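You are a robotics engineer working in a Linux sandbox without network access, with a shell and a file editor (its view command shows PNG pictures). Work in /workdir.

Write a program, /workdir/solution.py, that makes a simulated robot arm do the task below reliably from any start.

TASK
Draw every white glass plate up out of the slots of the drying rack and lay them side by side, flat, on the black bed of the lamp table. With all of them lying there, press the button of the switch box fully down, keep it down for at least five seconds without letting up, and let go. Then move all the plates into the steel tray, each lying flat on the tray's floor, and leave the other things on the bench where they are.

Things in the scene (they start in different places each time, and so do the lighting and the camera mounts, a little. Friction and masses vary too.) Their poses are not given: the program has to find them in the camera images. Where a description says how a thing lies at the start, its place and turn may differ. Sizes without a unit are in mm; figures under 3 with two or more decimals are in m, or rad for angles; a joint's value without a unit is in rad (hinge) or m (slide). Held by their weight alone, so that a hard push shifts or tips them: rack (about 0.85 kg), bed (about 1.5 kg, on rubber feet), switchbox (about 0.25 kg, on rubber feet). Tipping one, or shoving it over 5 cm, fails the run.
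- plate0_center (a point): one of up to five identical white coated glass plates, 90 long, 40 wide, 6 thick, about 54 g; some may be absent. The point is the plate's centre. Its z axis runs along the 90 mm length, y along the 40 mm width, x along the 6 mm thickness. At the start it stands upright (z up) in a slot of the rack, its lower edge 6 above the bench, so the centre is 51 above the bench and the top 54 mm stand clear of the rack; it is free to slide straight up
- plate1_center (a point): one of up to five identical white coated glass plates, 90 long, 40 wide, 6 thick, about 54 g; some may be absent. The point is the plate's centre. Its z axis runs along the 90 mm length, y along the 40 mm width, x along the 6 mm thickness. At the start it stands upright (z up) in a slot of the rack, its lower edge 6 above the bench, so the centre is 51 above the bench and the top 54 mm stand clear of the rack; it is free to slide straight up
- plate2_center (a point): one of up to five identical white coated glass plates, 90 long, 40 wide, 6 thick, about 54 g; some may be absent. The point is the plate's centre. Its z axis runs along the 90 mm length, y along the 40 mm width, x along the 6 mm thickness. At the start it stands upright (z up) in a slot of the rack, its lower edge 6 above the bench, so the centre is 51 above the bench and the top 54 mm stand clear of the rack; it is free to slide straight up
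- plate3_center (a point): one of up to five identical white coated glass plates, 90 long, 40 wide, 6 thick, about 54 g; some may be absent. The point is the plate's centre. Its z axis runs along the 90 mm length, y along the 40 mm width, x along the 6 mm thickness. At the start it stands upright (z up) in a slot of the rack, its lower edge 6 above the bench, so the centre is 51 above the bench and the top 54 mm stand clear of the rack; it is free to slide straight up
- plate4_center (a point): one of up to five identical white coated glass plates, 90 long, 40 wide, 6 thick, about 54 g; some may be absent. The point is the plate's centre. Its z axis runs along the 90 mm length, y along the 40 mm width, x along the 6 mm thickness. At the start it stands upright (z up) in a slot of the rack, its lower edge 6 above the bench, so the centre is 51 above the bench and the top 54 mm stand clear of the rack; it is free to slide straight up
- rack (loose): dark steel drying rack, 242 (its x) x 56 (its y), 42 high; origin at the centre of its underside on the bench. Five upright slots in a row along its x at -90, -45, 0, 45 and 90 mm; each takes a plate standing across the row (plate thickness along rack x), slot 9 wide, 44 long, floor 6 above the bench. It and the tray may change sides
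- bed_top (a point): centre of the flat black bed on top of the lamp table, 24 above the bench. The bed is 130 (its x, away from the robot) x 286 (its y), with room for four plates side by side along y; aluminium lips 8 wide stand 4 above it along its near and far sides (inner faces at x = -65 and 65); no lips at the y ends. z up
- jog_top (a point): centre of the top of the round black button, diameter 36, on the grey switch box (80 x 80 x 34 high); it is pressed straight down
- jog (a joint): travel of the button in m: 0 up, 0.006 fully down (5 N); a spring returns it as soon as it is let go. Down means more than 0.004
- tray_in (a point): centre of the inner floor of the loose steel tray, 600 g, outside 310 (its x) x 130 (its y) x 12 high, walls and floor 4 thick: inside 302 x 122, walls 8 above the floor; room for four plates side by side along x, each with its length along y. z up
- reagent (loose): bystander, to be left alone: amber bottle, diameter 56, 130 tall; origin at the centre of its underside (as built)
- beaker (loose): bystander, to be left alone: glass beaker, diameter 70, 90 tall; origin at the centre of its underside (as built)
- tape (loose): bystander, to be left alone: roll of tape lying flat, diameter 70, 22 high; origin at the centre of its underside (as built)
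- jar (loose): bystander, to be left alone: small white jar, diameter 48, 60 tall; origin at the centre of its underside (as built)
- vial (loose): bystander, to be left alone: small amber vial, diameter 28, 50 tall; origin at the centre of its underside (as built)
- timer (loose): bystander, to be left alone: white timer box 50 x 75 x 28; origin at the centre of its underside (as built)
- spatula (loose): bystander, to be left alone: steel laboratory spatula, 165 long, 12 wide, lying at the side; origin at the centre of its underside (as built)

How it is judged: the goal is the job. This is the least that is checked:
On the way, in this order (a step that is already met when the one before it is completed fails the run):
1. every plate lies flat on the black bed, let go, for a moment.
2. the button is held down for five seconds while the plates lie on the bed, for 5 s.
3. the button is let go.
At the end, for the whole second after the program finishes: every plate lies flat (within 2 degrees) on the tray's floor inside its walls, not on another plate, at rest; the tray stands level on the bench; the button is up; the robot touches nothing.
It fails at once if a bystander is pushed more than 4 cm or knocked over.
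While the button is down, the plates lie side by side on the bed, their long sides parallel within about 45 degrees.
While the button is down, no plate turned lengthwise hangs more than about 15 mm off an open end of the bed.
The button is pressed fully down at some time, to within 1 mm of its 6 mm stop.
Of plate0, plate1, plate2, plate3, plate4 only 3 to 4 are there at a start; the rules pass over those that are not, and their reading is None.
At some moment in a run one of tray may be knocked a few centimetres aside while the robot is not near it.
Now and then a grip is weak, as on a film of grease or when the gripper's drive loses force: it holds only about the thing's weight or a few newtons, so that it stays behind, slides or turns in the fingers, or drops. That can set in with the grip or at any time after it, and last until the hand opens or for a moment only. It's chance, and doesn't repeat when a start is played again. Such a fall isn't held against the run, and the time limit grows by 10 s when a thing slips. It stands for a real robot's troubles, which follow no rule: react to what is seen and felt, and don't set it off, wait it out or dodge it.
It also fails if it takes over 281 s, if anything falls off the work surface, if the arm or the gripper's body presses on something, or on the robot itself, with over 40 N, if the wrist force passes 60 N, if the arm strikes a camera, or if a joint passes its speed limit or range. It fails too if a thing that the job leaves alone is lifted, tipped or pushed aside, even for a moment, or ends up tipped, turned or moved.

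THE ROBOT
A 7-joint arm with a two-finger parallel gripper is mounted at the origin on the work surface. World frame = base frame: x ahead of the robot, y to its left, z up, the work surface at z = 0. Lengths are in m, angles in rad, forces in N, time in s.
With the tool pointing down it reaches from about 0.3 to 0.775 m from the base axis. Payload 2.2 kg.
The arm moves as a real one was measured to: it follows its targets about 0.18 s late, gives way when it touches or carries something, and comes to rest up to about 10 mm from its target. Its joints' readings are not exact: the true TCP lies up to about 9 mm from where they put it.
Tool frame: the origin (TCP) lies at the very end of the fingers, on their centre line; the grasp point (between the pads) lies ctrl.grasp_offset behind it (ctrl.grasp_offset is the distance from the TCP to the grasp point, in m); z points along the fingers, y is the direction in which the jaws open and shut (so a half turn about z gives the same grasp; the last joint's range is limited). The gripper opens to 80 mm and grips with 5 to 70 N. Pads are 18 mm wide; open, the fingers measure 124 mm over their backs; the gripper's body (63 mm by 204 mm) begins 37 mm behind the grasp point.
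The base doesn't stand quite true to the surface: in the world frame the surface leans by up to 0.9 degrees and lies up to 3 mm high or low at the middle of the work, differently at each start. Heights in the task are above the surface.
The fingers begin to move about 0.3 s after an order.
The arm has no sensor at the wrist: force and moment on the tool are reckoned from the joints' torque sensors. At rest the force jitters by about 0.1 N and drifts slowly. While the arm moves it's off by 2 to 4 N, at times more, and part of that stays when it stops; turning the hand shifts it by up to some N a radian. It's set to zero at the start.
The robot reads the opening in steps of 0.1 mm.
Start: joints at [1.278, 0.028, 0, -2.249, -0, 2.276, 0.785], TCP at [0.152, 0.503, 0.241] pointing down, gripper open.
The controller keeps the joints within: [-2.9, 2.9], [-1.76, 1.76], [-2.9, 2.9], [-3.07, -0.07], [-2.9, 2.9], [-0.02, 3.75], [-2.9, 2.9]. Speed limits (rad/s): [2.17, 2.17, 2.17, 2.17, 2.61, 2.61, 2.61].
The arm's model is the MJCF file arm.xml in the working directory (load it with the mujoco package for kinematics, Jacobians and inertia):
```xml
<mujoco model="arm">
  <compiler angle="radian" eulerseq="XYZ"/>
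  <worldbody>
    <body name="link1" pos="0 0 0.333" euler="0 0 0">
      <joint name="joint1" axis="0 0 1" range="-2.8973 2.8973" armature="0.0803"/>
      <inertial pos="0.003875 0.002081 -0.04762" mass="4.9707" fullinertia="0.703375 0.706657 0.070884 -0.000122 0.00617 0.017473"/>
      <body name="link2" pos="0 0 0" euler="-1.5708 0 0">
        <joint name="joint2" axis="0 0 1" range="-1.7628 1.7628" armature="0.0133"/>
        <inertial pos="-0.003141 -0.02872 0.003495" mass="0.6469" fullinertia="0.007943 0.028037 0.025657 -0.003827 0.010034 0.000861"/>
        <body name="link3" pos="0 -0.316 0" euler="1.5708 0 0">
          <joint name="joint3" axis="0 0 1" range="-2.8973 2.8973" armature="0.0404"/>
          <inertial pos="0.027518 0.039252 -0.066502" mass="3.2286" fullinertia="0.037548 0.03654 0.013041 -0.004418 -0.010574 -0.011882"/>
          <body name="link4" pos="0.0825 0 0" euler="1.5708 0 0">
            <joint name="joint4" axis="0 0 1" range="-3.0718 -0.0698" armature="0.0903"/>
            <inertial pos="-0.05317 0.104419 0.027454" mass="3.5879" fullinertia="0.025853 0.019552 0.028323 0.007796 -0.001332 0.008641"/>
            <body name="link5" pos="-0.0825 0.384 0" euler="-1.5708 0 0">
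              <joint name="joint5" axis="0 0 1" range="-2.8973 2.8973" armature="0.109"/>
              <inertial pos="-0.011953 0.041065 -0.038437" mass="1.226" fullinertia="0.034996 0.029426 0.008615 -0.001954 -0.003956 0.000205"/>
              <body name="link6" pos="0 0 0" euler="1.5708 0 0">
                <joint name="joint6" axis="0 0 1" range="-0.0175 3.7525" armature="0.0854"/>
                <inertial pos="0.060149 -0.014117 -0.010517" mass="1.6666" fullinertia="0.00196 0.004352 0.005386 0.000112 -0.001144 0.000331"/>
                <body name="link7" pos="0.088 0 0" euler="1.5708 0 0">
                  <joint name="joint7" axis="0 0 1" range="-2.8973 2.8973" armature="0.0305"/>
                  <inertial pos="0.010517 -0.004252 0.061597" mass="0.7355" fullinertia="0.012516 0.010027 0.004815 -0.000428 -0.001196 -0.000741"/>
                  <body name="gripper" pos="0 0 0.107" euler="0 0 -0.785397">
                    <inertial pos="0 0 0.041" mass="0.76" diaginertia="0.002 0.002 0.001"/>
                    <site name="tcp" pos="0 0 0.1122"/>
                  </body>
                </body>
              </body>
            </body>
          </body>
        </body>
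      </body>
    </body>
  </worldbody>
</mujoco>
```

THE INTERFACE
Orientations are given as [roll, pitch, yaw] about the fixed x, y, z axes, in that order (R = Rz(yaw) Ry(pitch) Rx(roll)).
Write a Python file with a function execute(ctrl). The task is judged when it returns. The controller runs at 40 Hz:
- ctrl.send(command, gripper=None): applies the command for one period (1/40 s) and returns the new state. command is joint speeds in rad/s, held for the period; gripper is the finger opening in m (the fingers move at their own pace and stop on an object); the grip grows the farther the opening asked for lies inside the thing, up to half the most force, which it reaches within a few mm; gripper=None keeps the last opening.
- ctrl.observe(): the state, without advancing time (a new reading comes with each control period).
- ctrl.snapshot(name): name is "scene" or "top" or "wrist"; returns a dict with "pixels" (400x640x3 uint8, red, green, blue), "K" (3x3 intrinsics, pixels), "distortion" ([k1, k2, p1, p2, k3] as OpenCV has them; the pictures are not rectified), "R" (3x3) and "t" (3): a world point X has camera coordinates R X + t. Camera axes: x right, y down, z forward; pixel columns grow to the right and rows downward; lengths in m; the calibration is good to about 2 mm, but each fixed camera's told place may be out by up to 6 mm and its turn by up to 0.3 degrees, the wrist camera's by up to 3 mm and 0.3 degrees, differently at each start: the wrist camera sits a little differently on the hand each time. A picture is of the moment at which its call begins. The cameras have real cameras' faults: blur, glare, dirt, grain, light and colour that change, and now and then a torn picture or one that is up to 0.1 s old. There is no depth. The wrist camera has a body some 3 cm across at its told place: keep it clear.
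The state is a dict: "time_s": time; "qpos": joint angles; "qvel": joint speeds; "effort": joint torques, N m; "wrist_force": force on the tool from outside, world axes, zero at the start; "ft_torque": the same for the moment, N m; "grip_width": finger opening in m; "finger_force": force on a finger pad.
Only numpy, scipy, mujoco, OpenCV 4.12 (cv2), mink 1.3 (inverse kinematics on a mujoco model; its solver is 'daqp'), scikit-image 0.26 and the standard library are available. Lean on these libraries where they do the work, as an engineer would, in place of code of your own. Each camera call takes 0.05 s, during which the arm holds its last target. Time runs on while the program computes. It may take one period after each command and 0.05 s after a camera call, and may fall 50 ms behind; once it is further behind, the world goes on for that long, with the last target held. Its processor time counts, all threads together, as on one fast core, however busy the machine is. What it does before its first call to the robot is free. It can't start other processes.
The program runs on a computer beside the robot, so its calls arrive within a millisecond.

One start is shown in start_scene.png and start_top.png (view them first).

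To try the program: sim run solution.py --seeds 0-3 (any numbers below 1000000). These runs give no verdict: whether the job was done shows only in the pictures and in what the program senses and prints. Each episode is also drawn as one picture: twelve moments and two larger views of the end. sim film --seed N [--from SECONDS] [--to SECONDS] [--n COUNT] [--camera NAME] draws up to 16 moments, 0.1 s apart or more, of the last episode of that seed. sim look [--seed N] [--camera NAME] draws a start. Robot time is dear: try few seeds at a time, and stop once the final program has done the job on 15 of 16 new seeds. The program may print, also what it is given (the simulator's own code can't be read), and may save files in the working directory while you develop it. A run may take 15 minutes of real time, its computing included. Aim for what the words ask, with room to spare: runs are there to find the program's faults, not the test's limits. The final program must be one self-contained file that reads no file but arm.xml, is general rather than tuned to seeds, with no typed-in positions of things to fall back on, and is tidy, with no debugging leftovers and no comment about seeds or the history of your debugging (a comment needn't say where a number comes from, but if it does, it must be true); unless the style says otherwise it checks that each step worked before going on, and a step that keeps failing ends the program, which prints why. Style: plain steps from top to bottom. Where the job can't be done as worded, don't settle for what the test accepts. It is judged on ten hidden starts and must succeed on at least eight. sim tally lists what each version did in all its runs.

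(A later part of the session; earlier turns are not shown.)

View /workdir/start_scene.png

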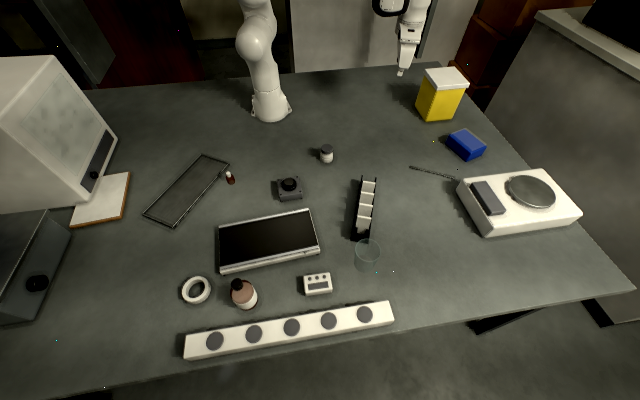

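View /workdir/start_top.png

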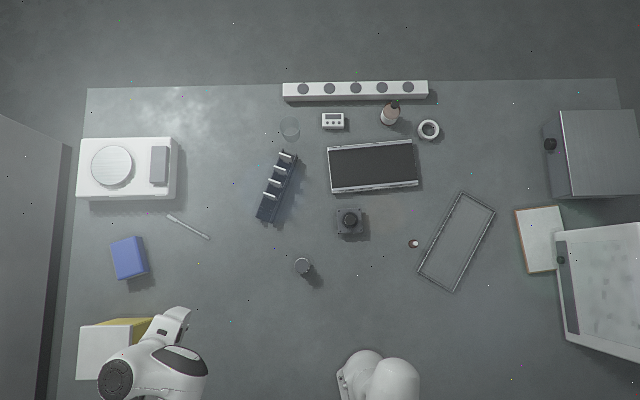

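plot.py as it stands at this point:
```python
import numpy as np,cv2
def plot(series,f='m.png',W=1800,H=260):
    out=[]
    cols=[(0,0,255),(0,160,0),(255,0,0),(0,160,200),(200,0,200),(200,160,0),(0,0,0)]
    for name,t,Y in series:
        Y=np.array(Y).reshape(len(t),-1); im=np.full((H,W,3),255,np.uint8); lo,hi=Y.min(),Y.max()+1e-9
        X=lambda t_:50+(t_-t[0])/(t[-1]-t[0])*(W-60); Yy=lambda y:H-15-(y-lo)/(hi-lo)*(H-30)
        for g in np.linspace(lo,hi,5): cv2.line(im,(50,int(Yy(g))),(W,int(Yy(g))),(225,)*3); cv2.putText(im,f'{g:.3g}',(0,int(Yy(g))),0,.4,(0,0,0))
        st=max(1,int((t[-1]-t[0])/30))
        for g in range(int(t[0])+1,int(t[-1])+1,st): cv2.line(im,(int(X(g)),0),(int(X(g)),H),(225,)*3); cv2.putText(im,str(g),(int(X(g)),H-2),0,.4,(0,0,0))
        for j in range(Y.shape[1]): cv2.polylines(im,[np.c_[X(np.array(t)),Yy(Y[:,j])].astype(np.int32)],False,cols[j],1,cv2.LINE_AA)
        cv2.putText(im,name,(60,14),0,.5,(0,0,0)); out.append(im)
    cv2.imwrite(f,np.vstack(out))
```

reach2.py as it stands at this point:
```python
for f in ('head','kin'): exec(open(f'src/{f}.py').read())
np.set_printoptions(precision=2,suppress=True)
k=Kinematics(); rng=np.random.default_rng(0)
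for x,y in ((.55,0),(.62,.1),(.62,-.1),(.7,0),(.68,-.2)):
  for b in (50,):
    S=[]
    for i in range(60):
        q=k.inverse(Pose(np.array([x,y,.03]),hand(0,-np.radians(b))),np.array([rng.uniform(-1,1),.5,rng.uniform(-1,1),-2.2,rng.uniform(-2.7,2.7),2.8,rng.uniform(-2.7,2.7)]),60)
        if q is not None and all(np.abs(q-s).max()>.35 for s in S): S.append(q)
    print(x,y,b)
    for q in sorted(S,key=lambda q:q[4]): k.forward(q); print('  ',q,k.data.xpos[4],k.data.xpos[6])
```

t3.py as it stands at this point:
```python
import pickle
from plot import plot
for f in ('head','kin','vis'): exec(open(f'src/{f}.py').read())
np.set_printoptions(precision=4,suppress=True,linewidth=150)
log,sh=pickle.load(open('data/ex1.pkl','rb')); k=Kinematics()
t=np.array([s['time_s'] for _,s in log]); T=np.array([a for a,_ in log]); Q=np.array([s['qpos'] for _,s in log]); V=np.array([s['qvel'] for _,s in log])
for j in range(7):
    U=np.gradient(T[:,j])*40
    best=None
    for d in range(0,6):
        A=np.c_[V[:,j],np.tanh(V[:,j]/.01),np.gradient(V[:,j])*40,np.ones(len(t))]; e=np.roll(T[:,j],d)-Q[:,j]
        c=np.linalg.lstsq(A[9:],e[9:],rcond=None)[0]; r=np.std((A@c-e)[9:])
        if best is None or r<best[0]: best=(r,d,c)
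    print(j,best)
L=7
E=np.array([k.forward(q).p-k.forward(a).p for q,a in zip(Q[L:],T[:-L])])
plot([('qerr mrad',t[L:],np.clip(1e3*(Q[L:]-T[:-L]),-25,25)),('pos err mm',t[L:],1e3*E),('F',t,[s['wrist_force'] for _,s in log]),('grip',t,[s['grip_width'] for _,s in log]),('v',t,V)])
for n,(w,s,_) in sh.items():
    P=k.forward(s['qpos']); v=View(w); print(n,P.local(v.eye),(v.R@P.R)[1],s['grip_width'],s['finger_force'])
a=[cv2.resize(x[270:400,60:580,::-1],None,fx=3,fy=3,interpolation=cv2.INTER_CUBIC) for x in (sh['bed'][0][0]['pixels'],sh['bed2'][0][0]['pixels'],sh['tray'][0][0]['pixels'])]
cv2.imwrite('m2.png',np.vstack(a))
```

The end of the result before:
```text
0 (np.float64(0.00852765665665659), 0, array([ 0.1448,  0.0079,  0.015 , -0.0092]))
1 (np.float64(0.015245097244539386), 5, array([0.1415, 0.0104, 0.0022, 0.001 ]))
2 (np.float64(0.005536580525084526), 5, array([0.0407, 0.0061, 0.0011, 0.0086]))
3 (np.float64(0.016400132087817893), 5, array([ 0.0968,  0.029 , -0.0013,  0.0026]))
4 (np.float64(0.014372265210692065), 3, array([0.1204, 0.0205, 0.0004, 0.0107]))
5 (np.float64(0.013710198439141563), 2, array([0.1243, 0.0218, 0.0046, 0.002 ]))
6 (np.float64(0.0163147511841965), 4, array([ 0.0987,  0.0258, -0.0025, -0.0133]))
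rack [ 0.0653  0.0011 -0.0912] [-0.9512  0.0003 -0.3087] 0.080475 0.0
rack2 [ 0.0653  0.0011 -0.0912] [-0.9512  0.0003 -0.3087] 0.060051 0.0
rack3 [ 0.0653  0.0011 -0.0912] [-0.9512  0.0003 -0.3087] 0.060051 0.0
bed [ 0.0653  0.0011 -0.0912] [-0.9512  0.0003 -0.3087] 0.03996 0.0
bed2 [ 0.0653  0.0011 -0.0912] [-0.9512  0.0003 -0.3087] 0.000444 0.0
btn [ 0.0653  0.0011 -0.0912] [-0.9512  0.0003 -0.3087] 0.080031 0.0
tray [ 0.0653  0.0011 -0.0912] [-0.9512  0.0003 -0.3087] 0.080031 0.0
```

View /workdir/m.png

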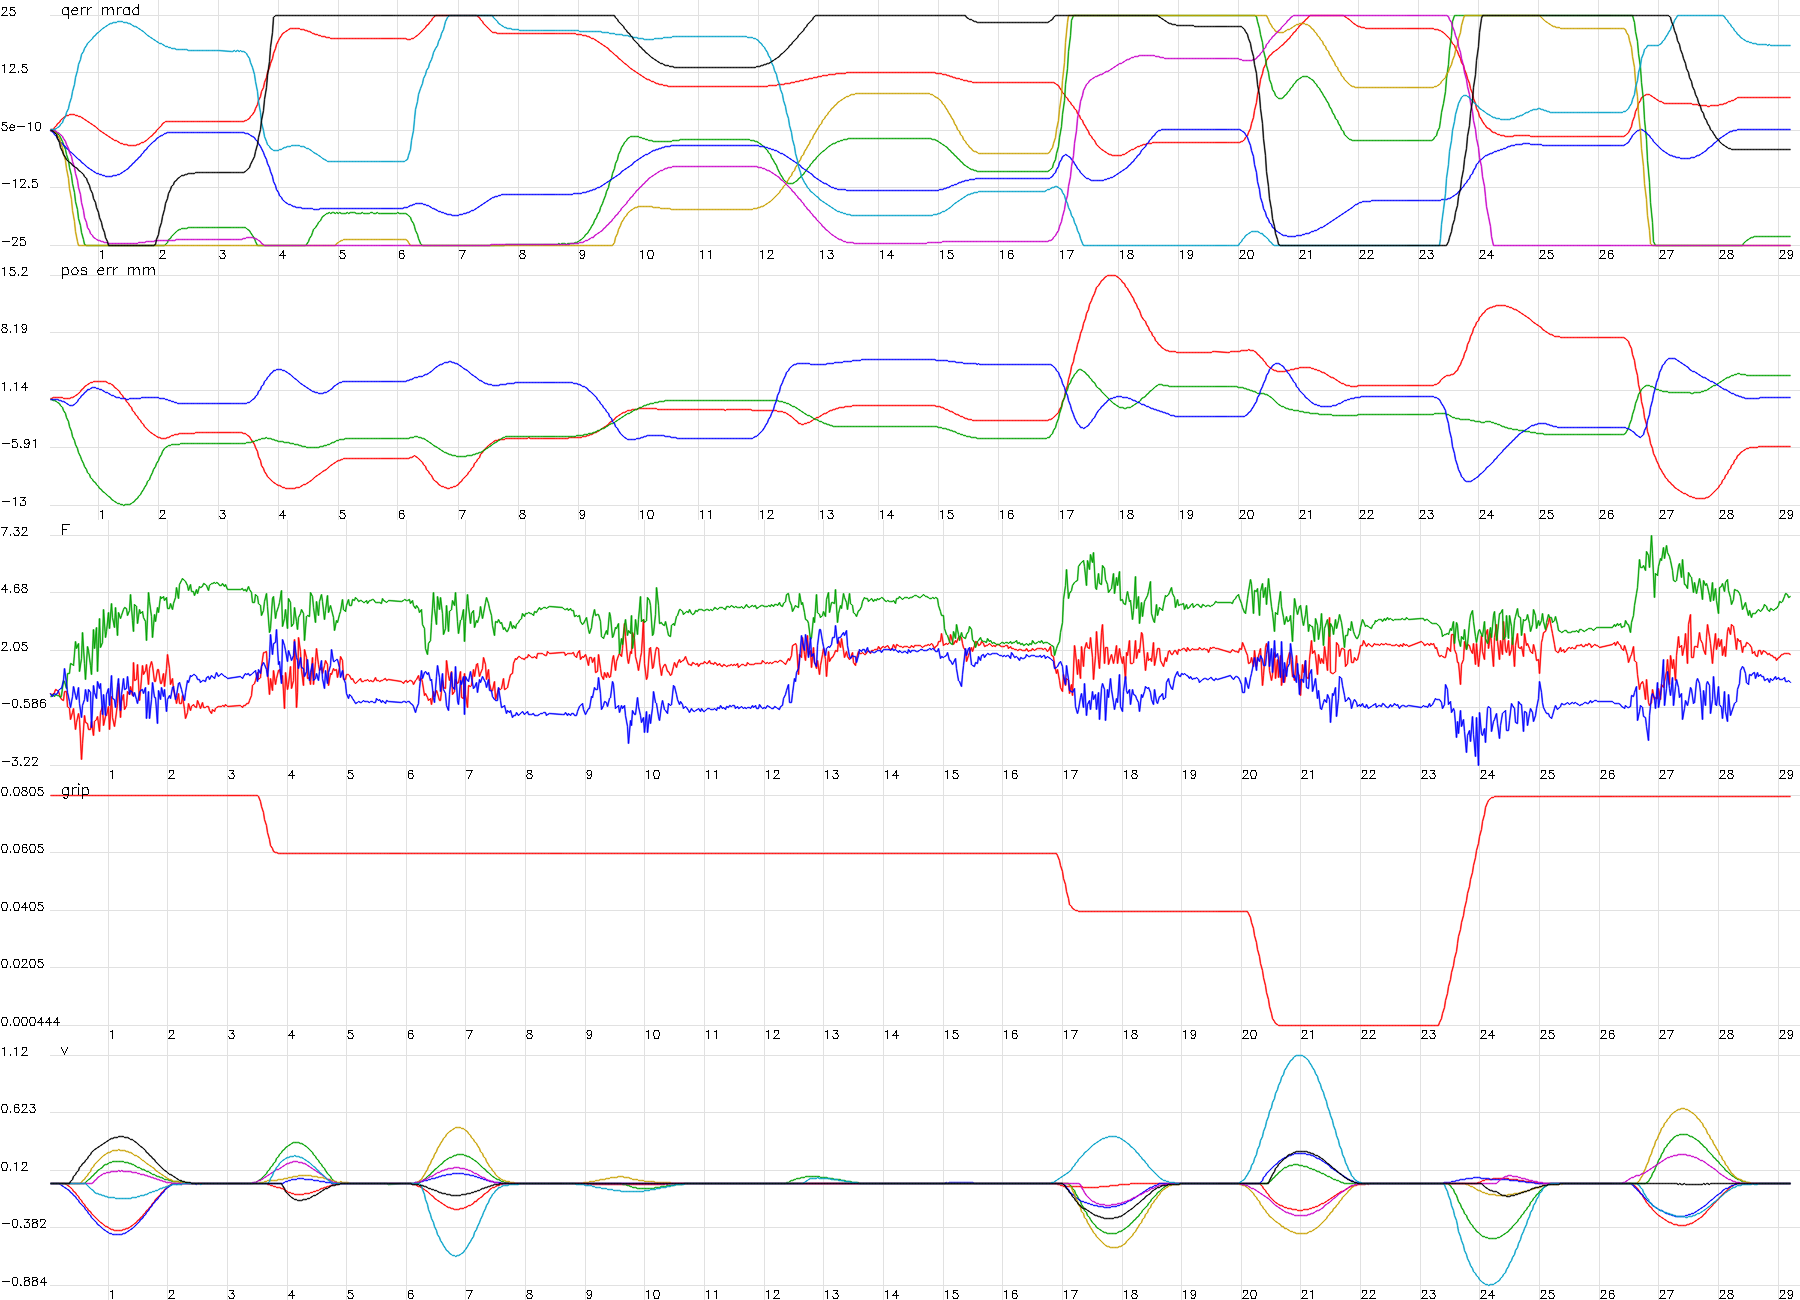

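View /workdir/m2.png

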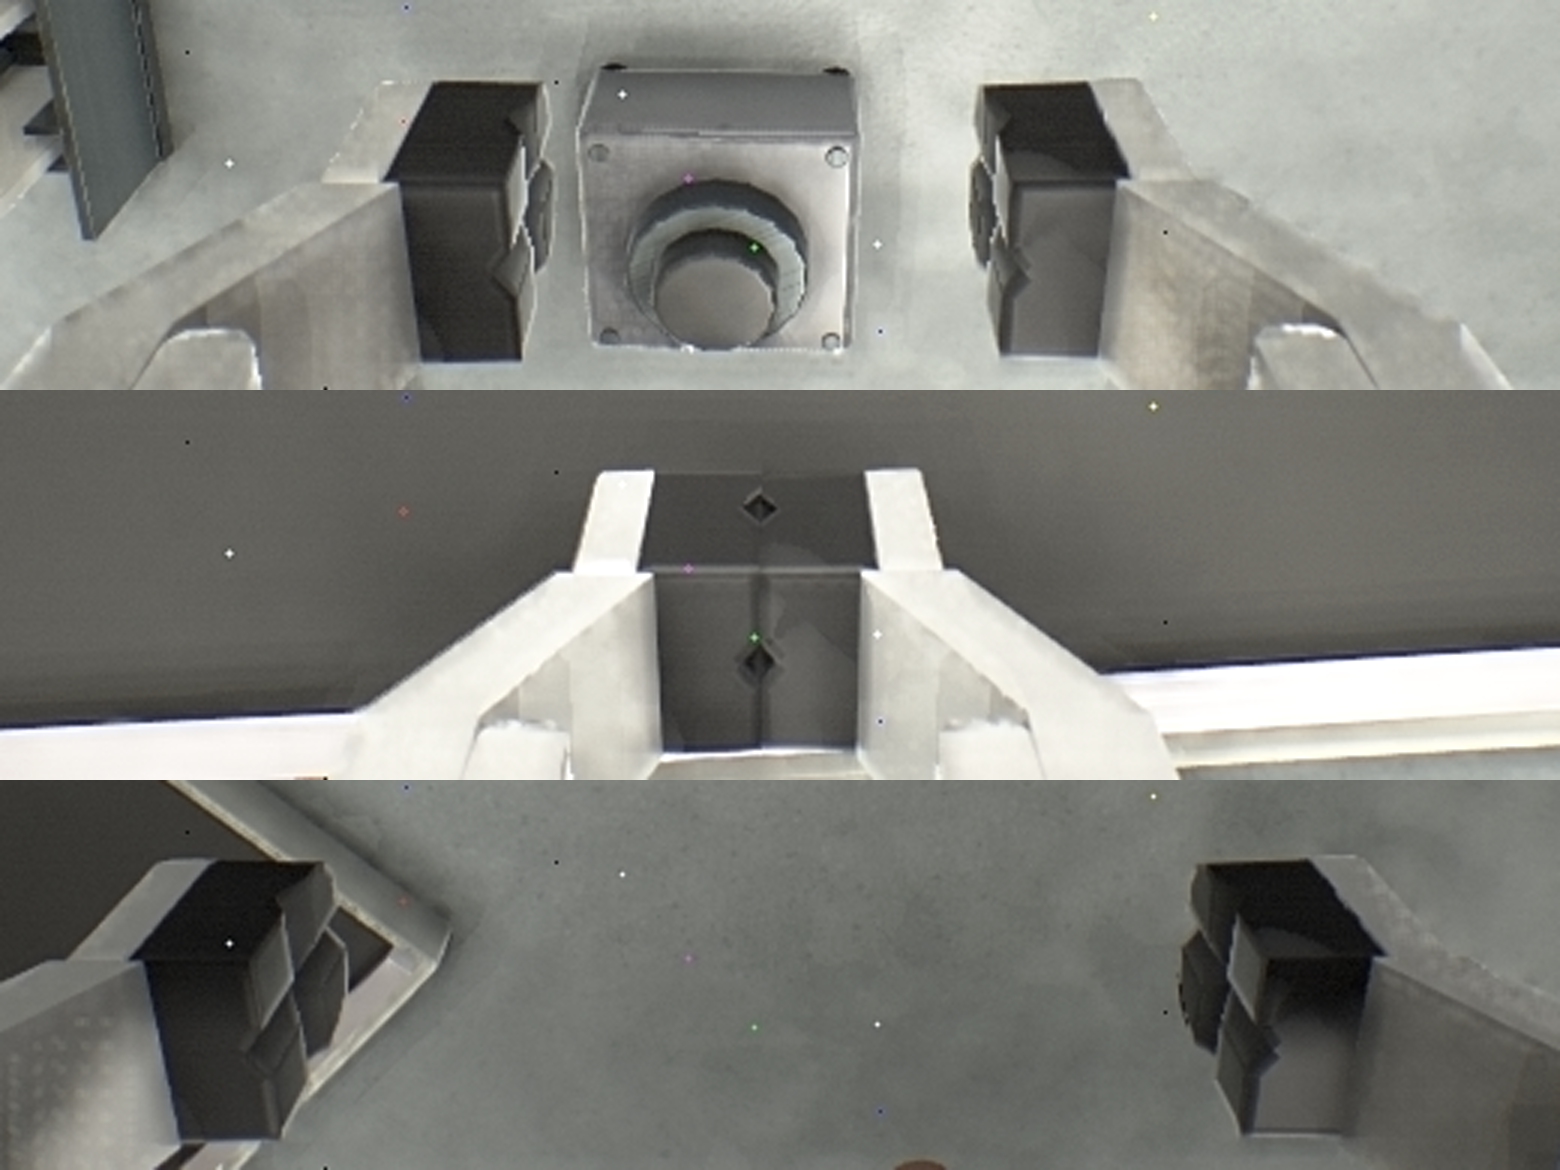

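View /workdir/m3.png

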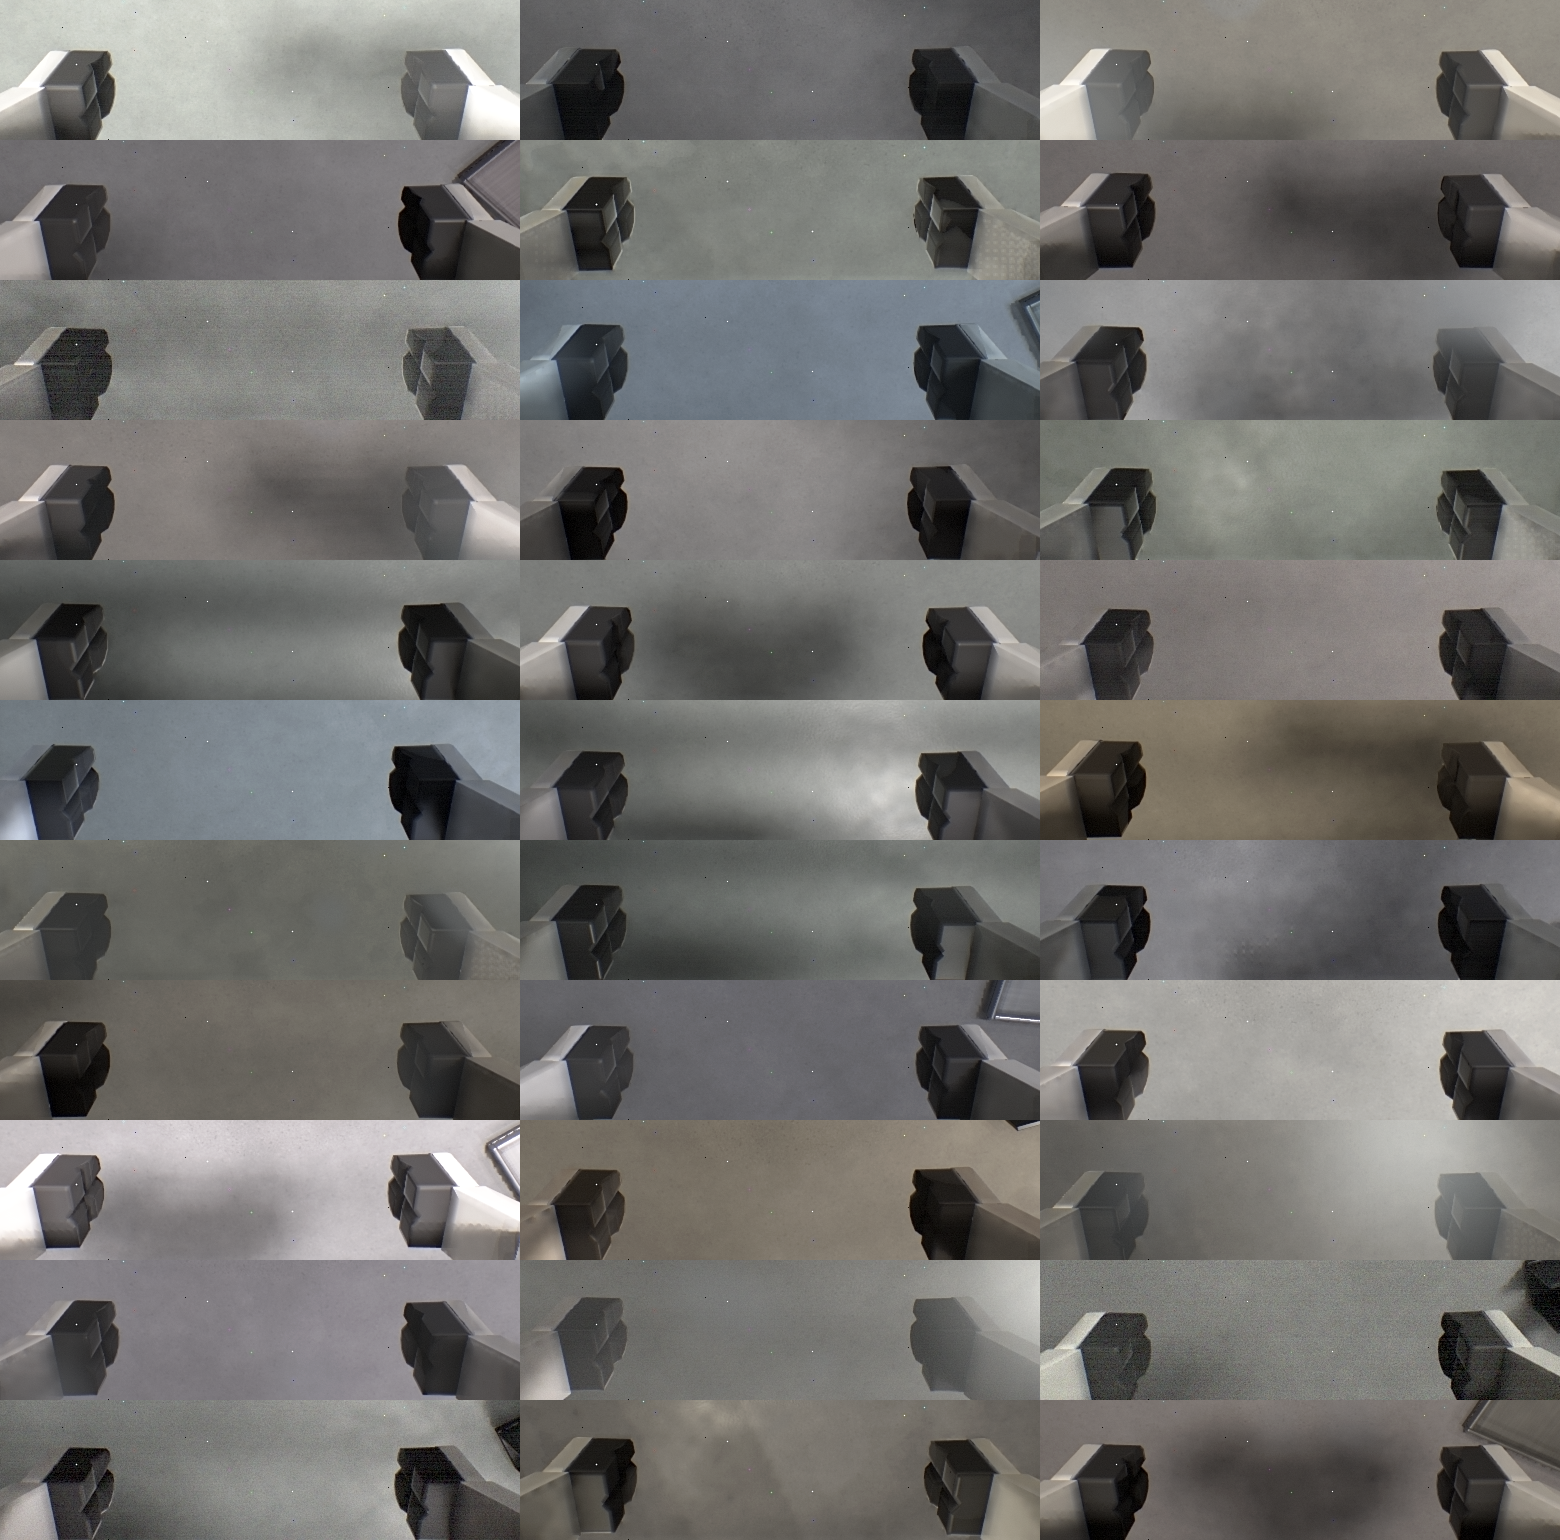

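```bash
cd /workdir; cat > t4.py <<'E'
import pickle
from plot import plot
for f in ('head','kin','vis'): exec(open(f'src/{f}.py').read())
np.set_printoptions(precision=3,suppress=True,linewidth=150)
log,sh=pickle.load(open('data/ex1.pkl','rb')); k=Kinematics(); m,d=k.model,k.data
t=np.array([s['time_s'] for _,s in log]); T=np.array([a for a,_ in log]); Q=np.array([s['qpos'] for _,s in log]); V=np.array([s['qvel'] for _,s in log])
from scipy.ndimage import gaussian_filter1d as gf
A=gf(V,1.5,axis=0,order=1)*40
Js=[];Ms=[]
for q,v,a in zip(Q,V,A):
    d.qpos[:]=q; d.qvel[:]=0; mujoco.mj_forward(m,d); J=np.zeros((6,7)); mujoco.mj_jac(m,d,J[:3],J[3:],d.xpos[8],8); Js.append(J); r=np.zeros(7); mujoco.mj_mulM(m,d,r,a); Ms.append(r)
Js=np.array(Js);Ms=np.array(Ms)
Kq=np.array([40,30,50,25,35,25,10.]);Dq=np.array([4,6,5,5,3,2,1.])
def tau(p):
    kx,kr,dx,dr,dl,sk,sd=p[:7]
    Td=np.array([np.interp(np.arange(len(t))-dl,np.arange(len(t)),T[:,j]) for j in range(7)]).T
    e=Td-Q
    x=np.einsum('nij,nj->ni',Js,e)*np.repeat([kx,kr],3)-np.einsum('nij,nj->ni',Js,V)*np.repeat([dx,dr],3)
    return np.einsum('nij,ni->nj',Js,x)+e*Kq-V*Dq*sd-Ms
mv=np.abs(V)>.02
def res(p): return ((tau(p)-p[7:14]*np.sign(V)-p[14:21])*mv).ravel()
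r=least_squares(res,np.r_[750,15,37,2,1,1,1,np.ones(7)*.5,np.zeros(7)],x_scale='jac'); print(r.x,np.sqrt((r.fun**2).sum()/mv.sum()))
ta=tau(r.x)
plot([(f'j{j}',t,np.c_[ta[:,j],np.sign(V[:,j])*mv[:,j]*r.x[7+j]]) for j in range(7)],H=180)
E
python3 t4.py
```

View /workdir/m.png

```text
[363.543  14.842  35.562   2.33    1.843   0.888   1.274   0.825   0.892   0.776   1.12    0.992   0.542   0.538  -0.142  -0.324   0.283   0.098
   0.138   0.182  -0.159] 0.180443172947504
```

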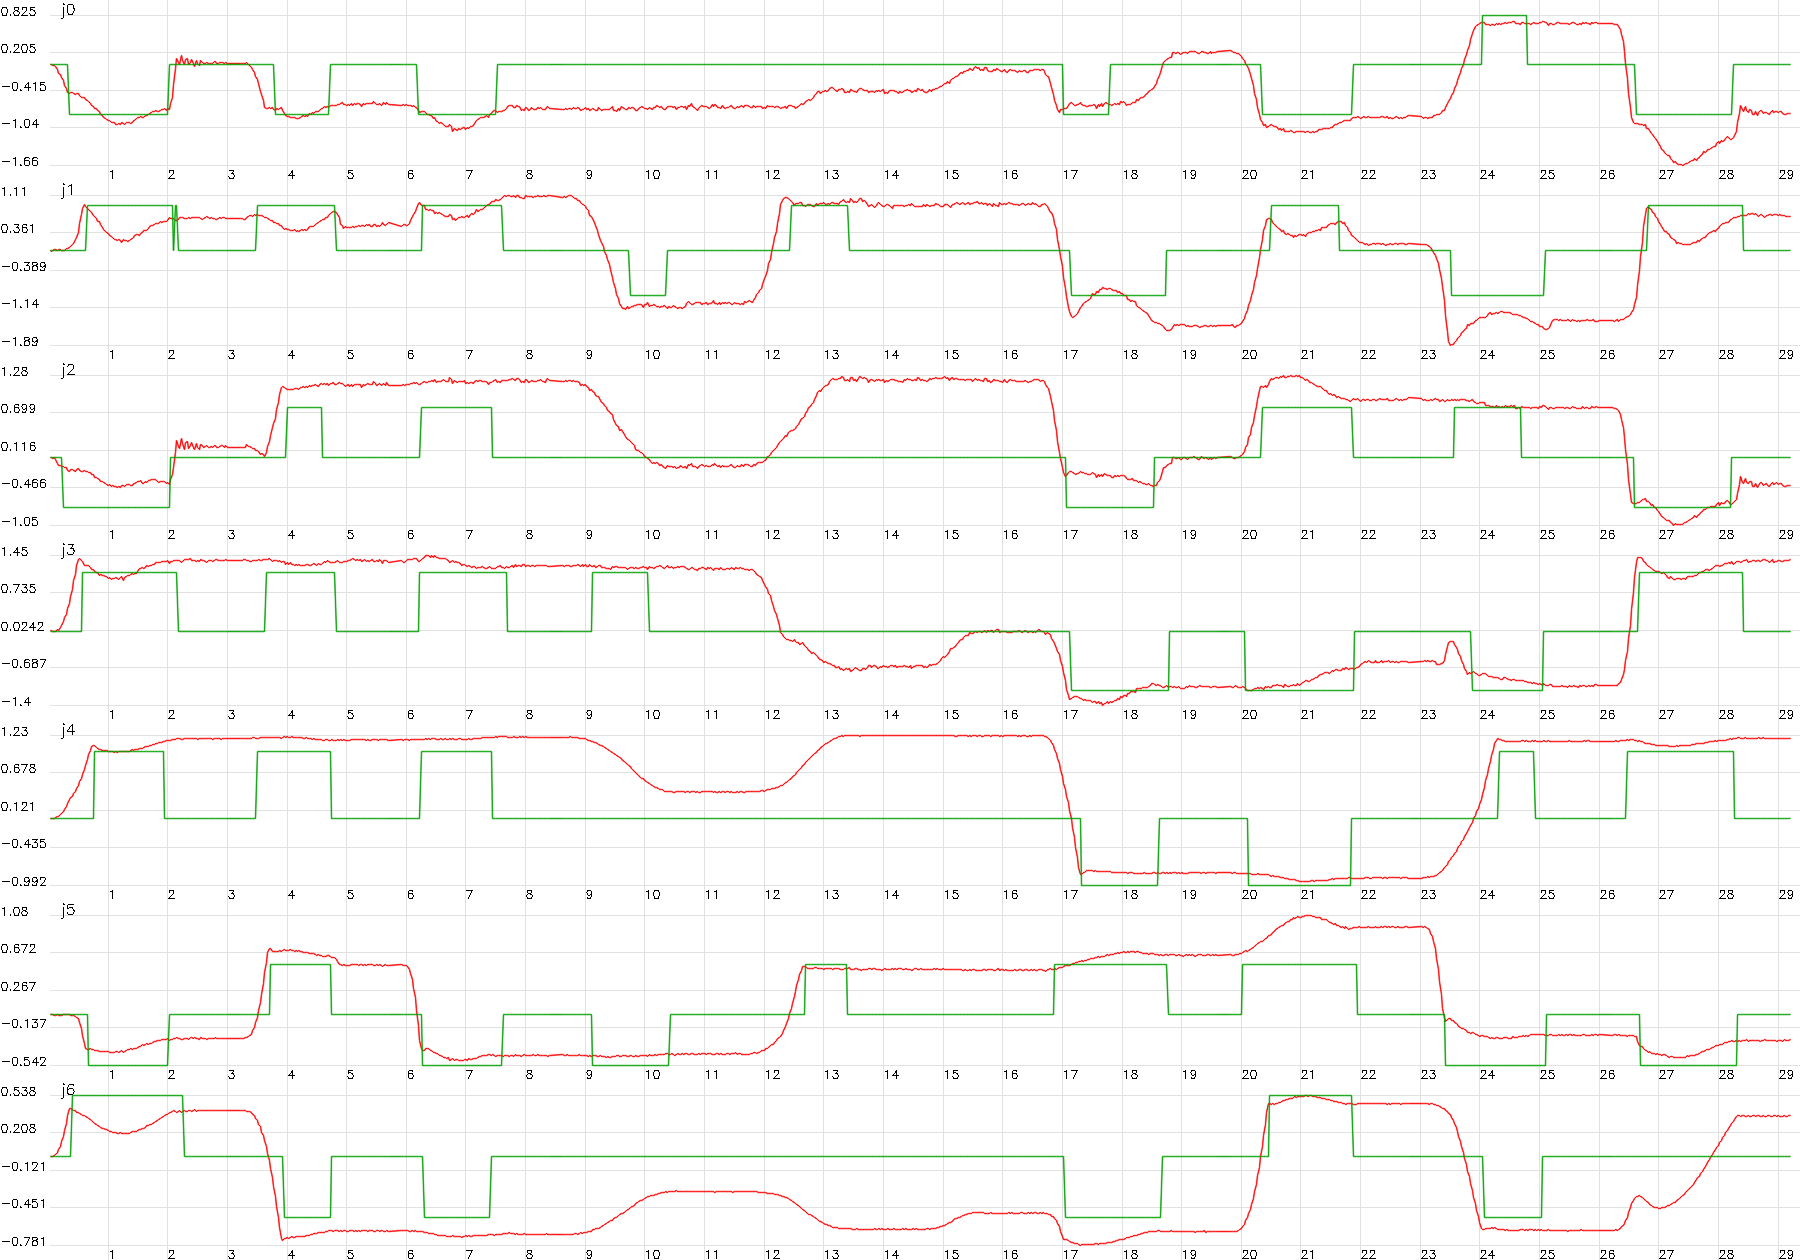

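```bash
cd /workdir; cat > mock.py <<'E'
import numpy as np, mujoco
class Mock:
    def __init__(s,fs=1,delay=2,kx=400,seed=0):
        s.m=m=mujoco.MjModel.from_xml_path('arm.xml'); m.opt.gravity[:]=0; m.opt.timestep=.0025; m.opt.integrator=3; m.opt.noslip_iterations=3
        s.rng=np.random.default_rng(seed)
        m.dof_frictionloss[:]=np.array([.8,1,.75,1.15,1,.5,.54])*fs*s.rng.uniform(.85,1.15,7); m.dof_damping[:]=np.array([4,6,5,5,3,2,1.])*1.25
        m.dof_solimp[:,:2]=.99
        s.b=s.rng.normal(0,.2,7)
        s.d=mujoco.MjData(m); s.d.qpos[:]=[1.278,0.028,0,-2.249,0,2.276,0.785]; s.tg=s.d.qpos.copy(); s.h=[s.tg.copy()]*(int(delay*10)+1); s.kx=kx; mujoco.mj_forward(m,s.d)
    def observe(s): return dict(time_s=s.d.time,qpos=s.d.qpos+s.rng.normal(0,3e-5,7),qvel=s.d.qvel+s.rng.normal(0,.001,7),wrist_force=np.zeros(3),grip_width=.08,finger_force=0)
    def send(s,c,g=None):
        m,d=s.m,s.d; J=np.zeros((6,7))
        for i in range(10):
            s.tg=s.tg+np.array(c)*.0025; s.h.append(s.tg); e=s.h.pop(0)-d.qpos
            mujoco.mj_jac(m,d,J[:3],J[3:],d.xpos[8],8)
            d.qfrc_applied[:]=J.T@(J@e*np.repeat([s.kx,15],3)-J@d.qvel*np.repeat([36,2.2],3))+e*[40,30,50,25,35,25,10]+d.qfrc_bias+s.b
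            mujoco.mj_step(m,d)
        return s.observe()
E
cat > t5.py <<'E'
import pickle,itertools
from plot import plot
from mock import Mock
for f in ('head','kin'): exec(open(f'src/{f}.py').read())
np.set_printoptions(precision=2,suppress=True,linewidth=150)
k=Kinematics(); DT=.025
KQ=np.array([40,30,50,25,35,25,10.]);DQ=np.array([4,6,5,5,3,2,1.])*1.25;FR=np.array([.8,1,.75,1.15,1,.5,.54]);KX=np.repeat([400,15.],3);DX=np.repeat([36,2.2],3)
q=np.array([1.278,0.028,0,-2.249,0,2.276,0.785]); ref=[]; marks=[]; fine=[]
def line(P,T,w=0,f=False):
    global q
    A=k.forward(q); sl=Slerp([0,1],Rotation.from_matrix([A.R,P.R])); n=int(T*40)
    for i in range(1,n+1+w):
        u=min(1,i/n); u=u**3*(10-15*u+6*u*u); q=k.inverse(Pose(A.p+(P.p-A.p)*u,sl(min(u,1)).as_matrix()),q); ref.append(q); fine.append(f)
    marks.append(len(ref)-1)
V=lambda x,y,z,a=0,t=0:Pose(np.array([x,y,z]),hand(a,t))
line(V(.5,.25,.14),1.8,20);line(V(.565,.25,.11),.8,16);line(V(.565,.25,.08),.8,16,1);line(V(.565,.25,.14),1.2,8,1);line(V(.65,0,.14,0,-.55),2,20);line(V(.62,0,.03,0,-.55),2,16,1);line(V(.62,0,.1),1.2,16);line(V(.45,-.3,.15,-1),2,20);line(V(.45,-.3,.01,-1),1.5,16,1)
ref=np.array(ref); fine=np.array(fine,bool); PR=np.array([k.forward(x).p for x in ref])
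Ks=[]
for x in ref:
    k.forward(x); mujoco.mj_comPos(k.model,k.data); mujoco.mj_crb(k.model,k.data); J=np.zeros((6,7)); mujoco.mj_jac(k.model,k.data,J[:3],J[3:],k.data.xpos[8],8)
    M=np.array([(lambda r:(mujoco.mj_forward(k.model,k.data),mujoco.mj_mulM(k.model,k.data,r,e),r)[2])(np.zeros(7)) for e in np.eye(7)])
    Ks.append((np.linalg.inv(J.T@(KX[:,None]*J)+np.diag(KQ)),J.T@(DX[:,None]*J)+np.diag(DQ),M))
def run(p,**kw):
    P,D,I,ff,lam,v0,L=p; L=int(L)
    c=Mock(**kw); s=c.observe(); tg=s['qpos'].copy(); b=np.zeros(7); R=np.vstack([ref[:1]]*(L+2)+[ref]); out=[]
    for i in range(len(ref)):
        j=i+L+2; v=(R[j]-R[j-1])/DT; a=(R[j]-2*R[j-1]+R[j-2])/DT**2
        e=R[j-L]-s['qpos']; de=(R[j-L]-R[j-L-1])/DT-s['qvel']; b+=I*DT*e
        Ki,Dm,M=Ks[i]
        new=R[j]+b+P*e+D*de+Ki@(Dm@v+M@a+ff*FR*np.tanh((v+lam*e)/v0))
        s=c.send((new-tg)/DT); tg=new; out.append(k.forward(s['qpos']).p-PR[max(0,i-L+1)])
    return np.array(out)*1e3
cases=[dict(fs=1,delay=1.4),dict(fs=.6,delay=2.4,seed=1),dict(fs=1.4,delay=1.4,seed=2,kx=330),dict(fs=1,delay=2,seed=3,kx=500)]
def cost(p):
    Es=[np.linalg.norm(run(p,**c),axis=1) for c in cases]
    return np.array([[E[marks].mean(),E[fine].mean(),E[fine].max(),E.max()] for E in Es])
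if __name__=='__main__':
    from multiprocessing import Pool
    G=list(itertools.product((0,.5,1),(0,.06),(2,4,6),(.5,.75),(0,3,8),(.01,.02),(3,)))
    with Pool(4) as po: C=po.map(cost,G)
    o=np.argsort([c[:,0].mean()+c[:,1].mean()+.2*c[:,2].max() for c in C])
    for i in o[:12]: print(G[i],C[i].mean(0),C[i].max(0))
    plot([(str(c),np.arange(len(ref))*DT,run(G[o[0]],**c)) for c in cases])
E
OMP_NUM_THREADS=1 python3 t5.py
```

View /workdir/m.png

```text
(1, 0.06, 6, 0.75, 8, 0.01, 3) [0.41 0.75 2.22 3.32] [0.44 1.21 3.88 5.  ]
(1, 0.06, 6, 0.75, 3, 0.01, 3) [0.55 0.82 2.21 3.42] [0.66 1.27 4.12 5.06]
(1, 0.06, 4, 0.75, 8, 0.01, 3) [0.53 0.79 2.32 3.33] [0.66 1.29 4.38 5.  ]
(1, 0.06, 6, 0.75, 8, 0.02, 3) [0.51 0.86 2.5  3.59] [0.62 1.32 4.67 5.37]
(0.5, 0.06, 6, 0.75, 8, 0.01, 3) [0.51 0.93 2.41 3.57] [0.79 1.57 4.38 5.51]
(1, 0.06, 6, 0.5, 8, 0.01, 3) [0.46 0.95 3.07 4.17] [0.68 1.46 5.01 6.19]
(1, 0.06, 2, 0.75, 8, 0.01, 3) [0.71 0.89 2.2  3.47] [0.95 1.54 4.38 5.39]
(1, 0.06, 4, 0.75, 3, 0.01, 3) [0.69 0.86 2.29 3.55] [0.88 1.32 4.75 5.54]
(1, 0, 4, 0.75, 8, 0.01, 3) [0.64 0.9  2.77 4.31] [0.7  1.38 4.87 6.17]
(1, 0.06, 4, 0.75, 8, 0.02, 3) [0.63 0.9  2.49 3.5 ] [0.8  1.38 4.99 5.47]
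(1, 0.06, 6, 0.5, 3, 0.01, 3) [0.54 1.01 3.1  4.26] [0.7  1.47 5.12 6.47]
(1, 0.06, 6, 0.75, 0, 0.01, 3) [0.71 0.95 2.79 4.1 ] [0.91 1.39 4.68 6.62]
```

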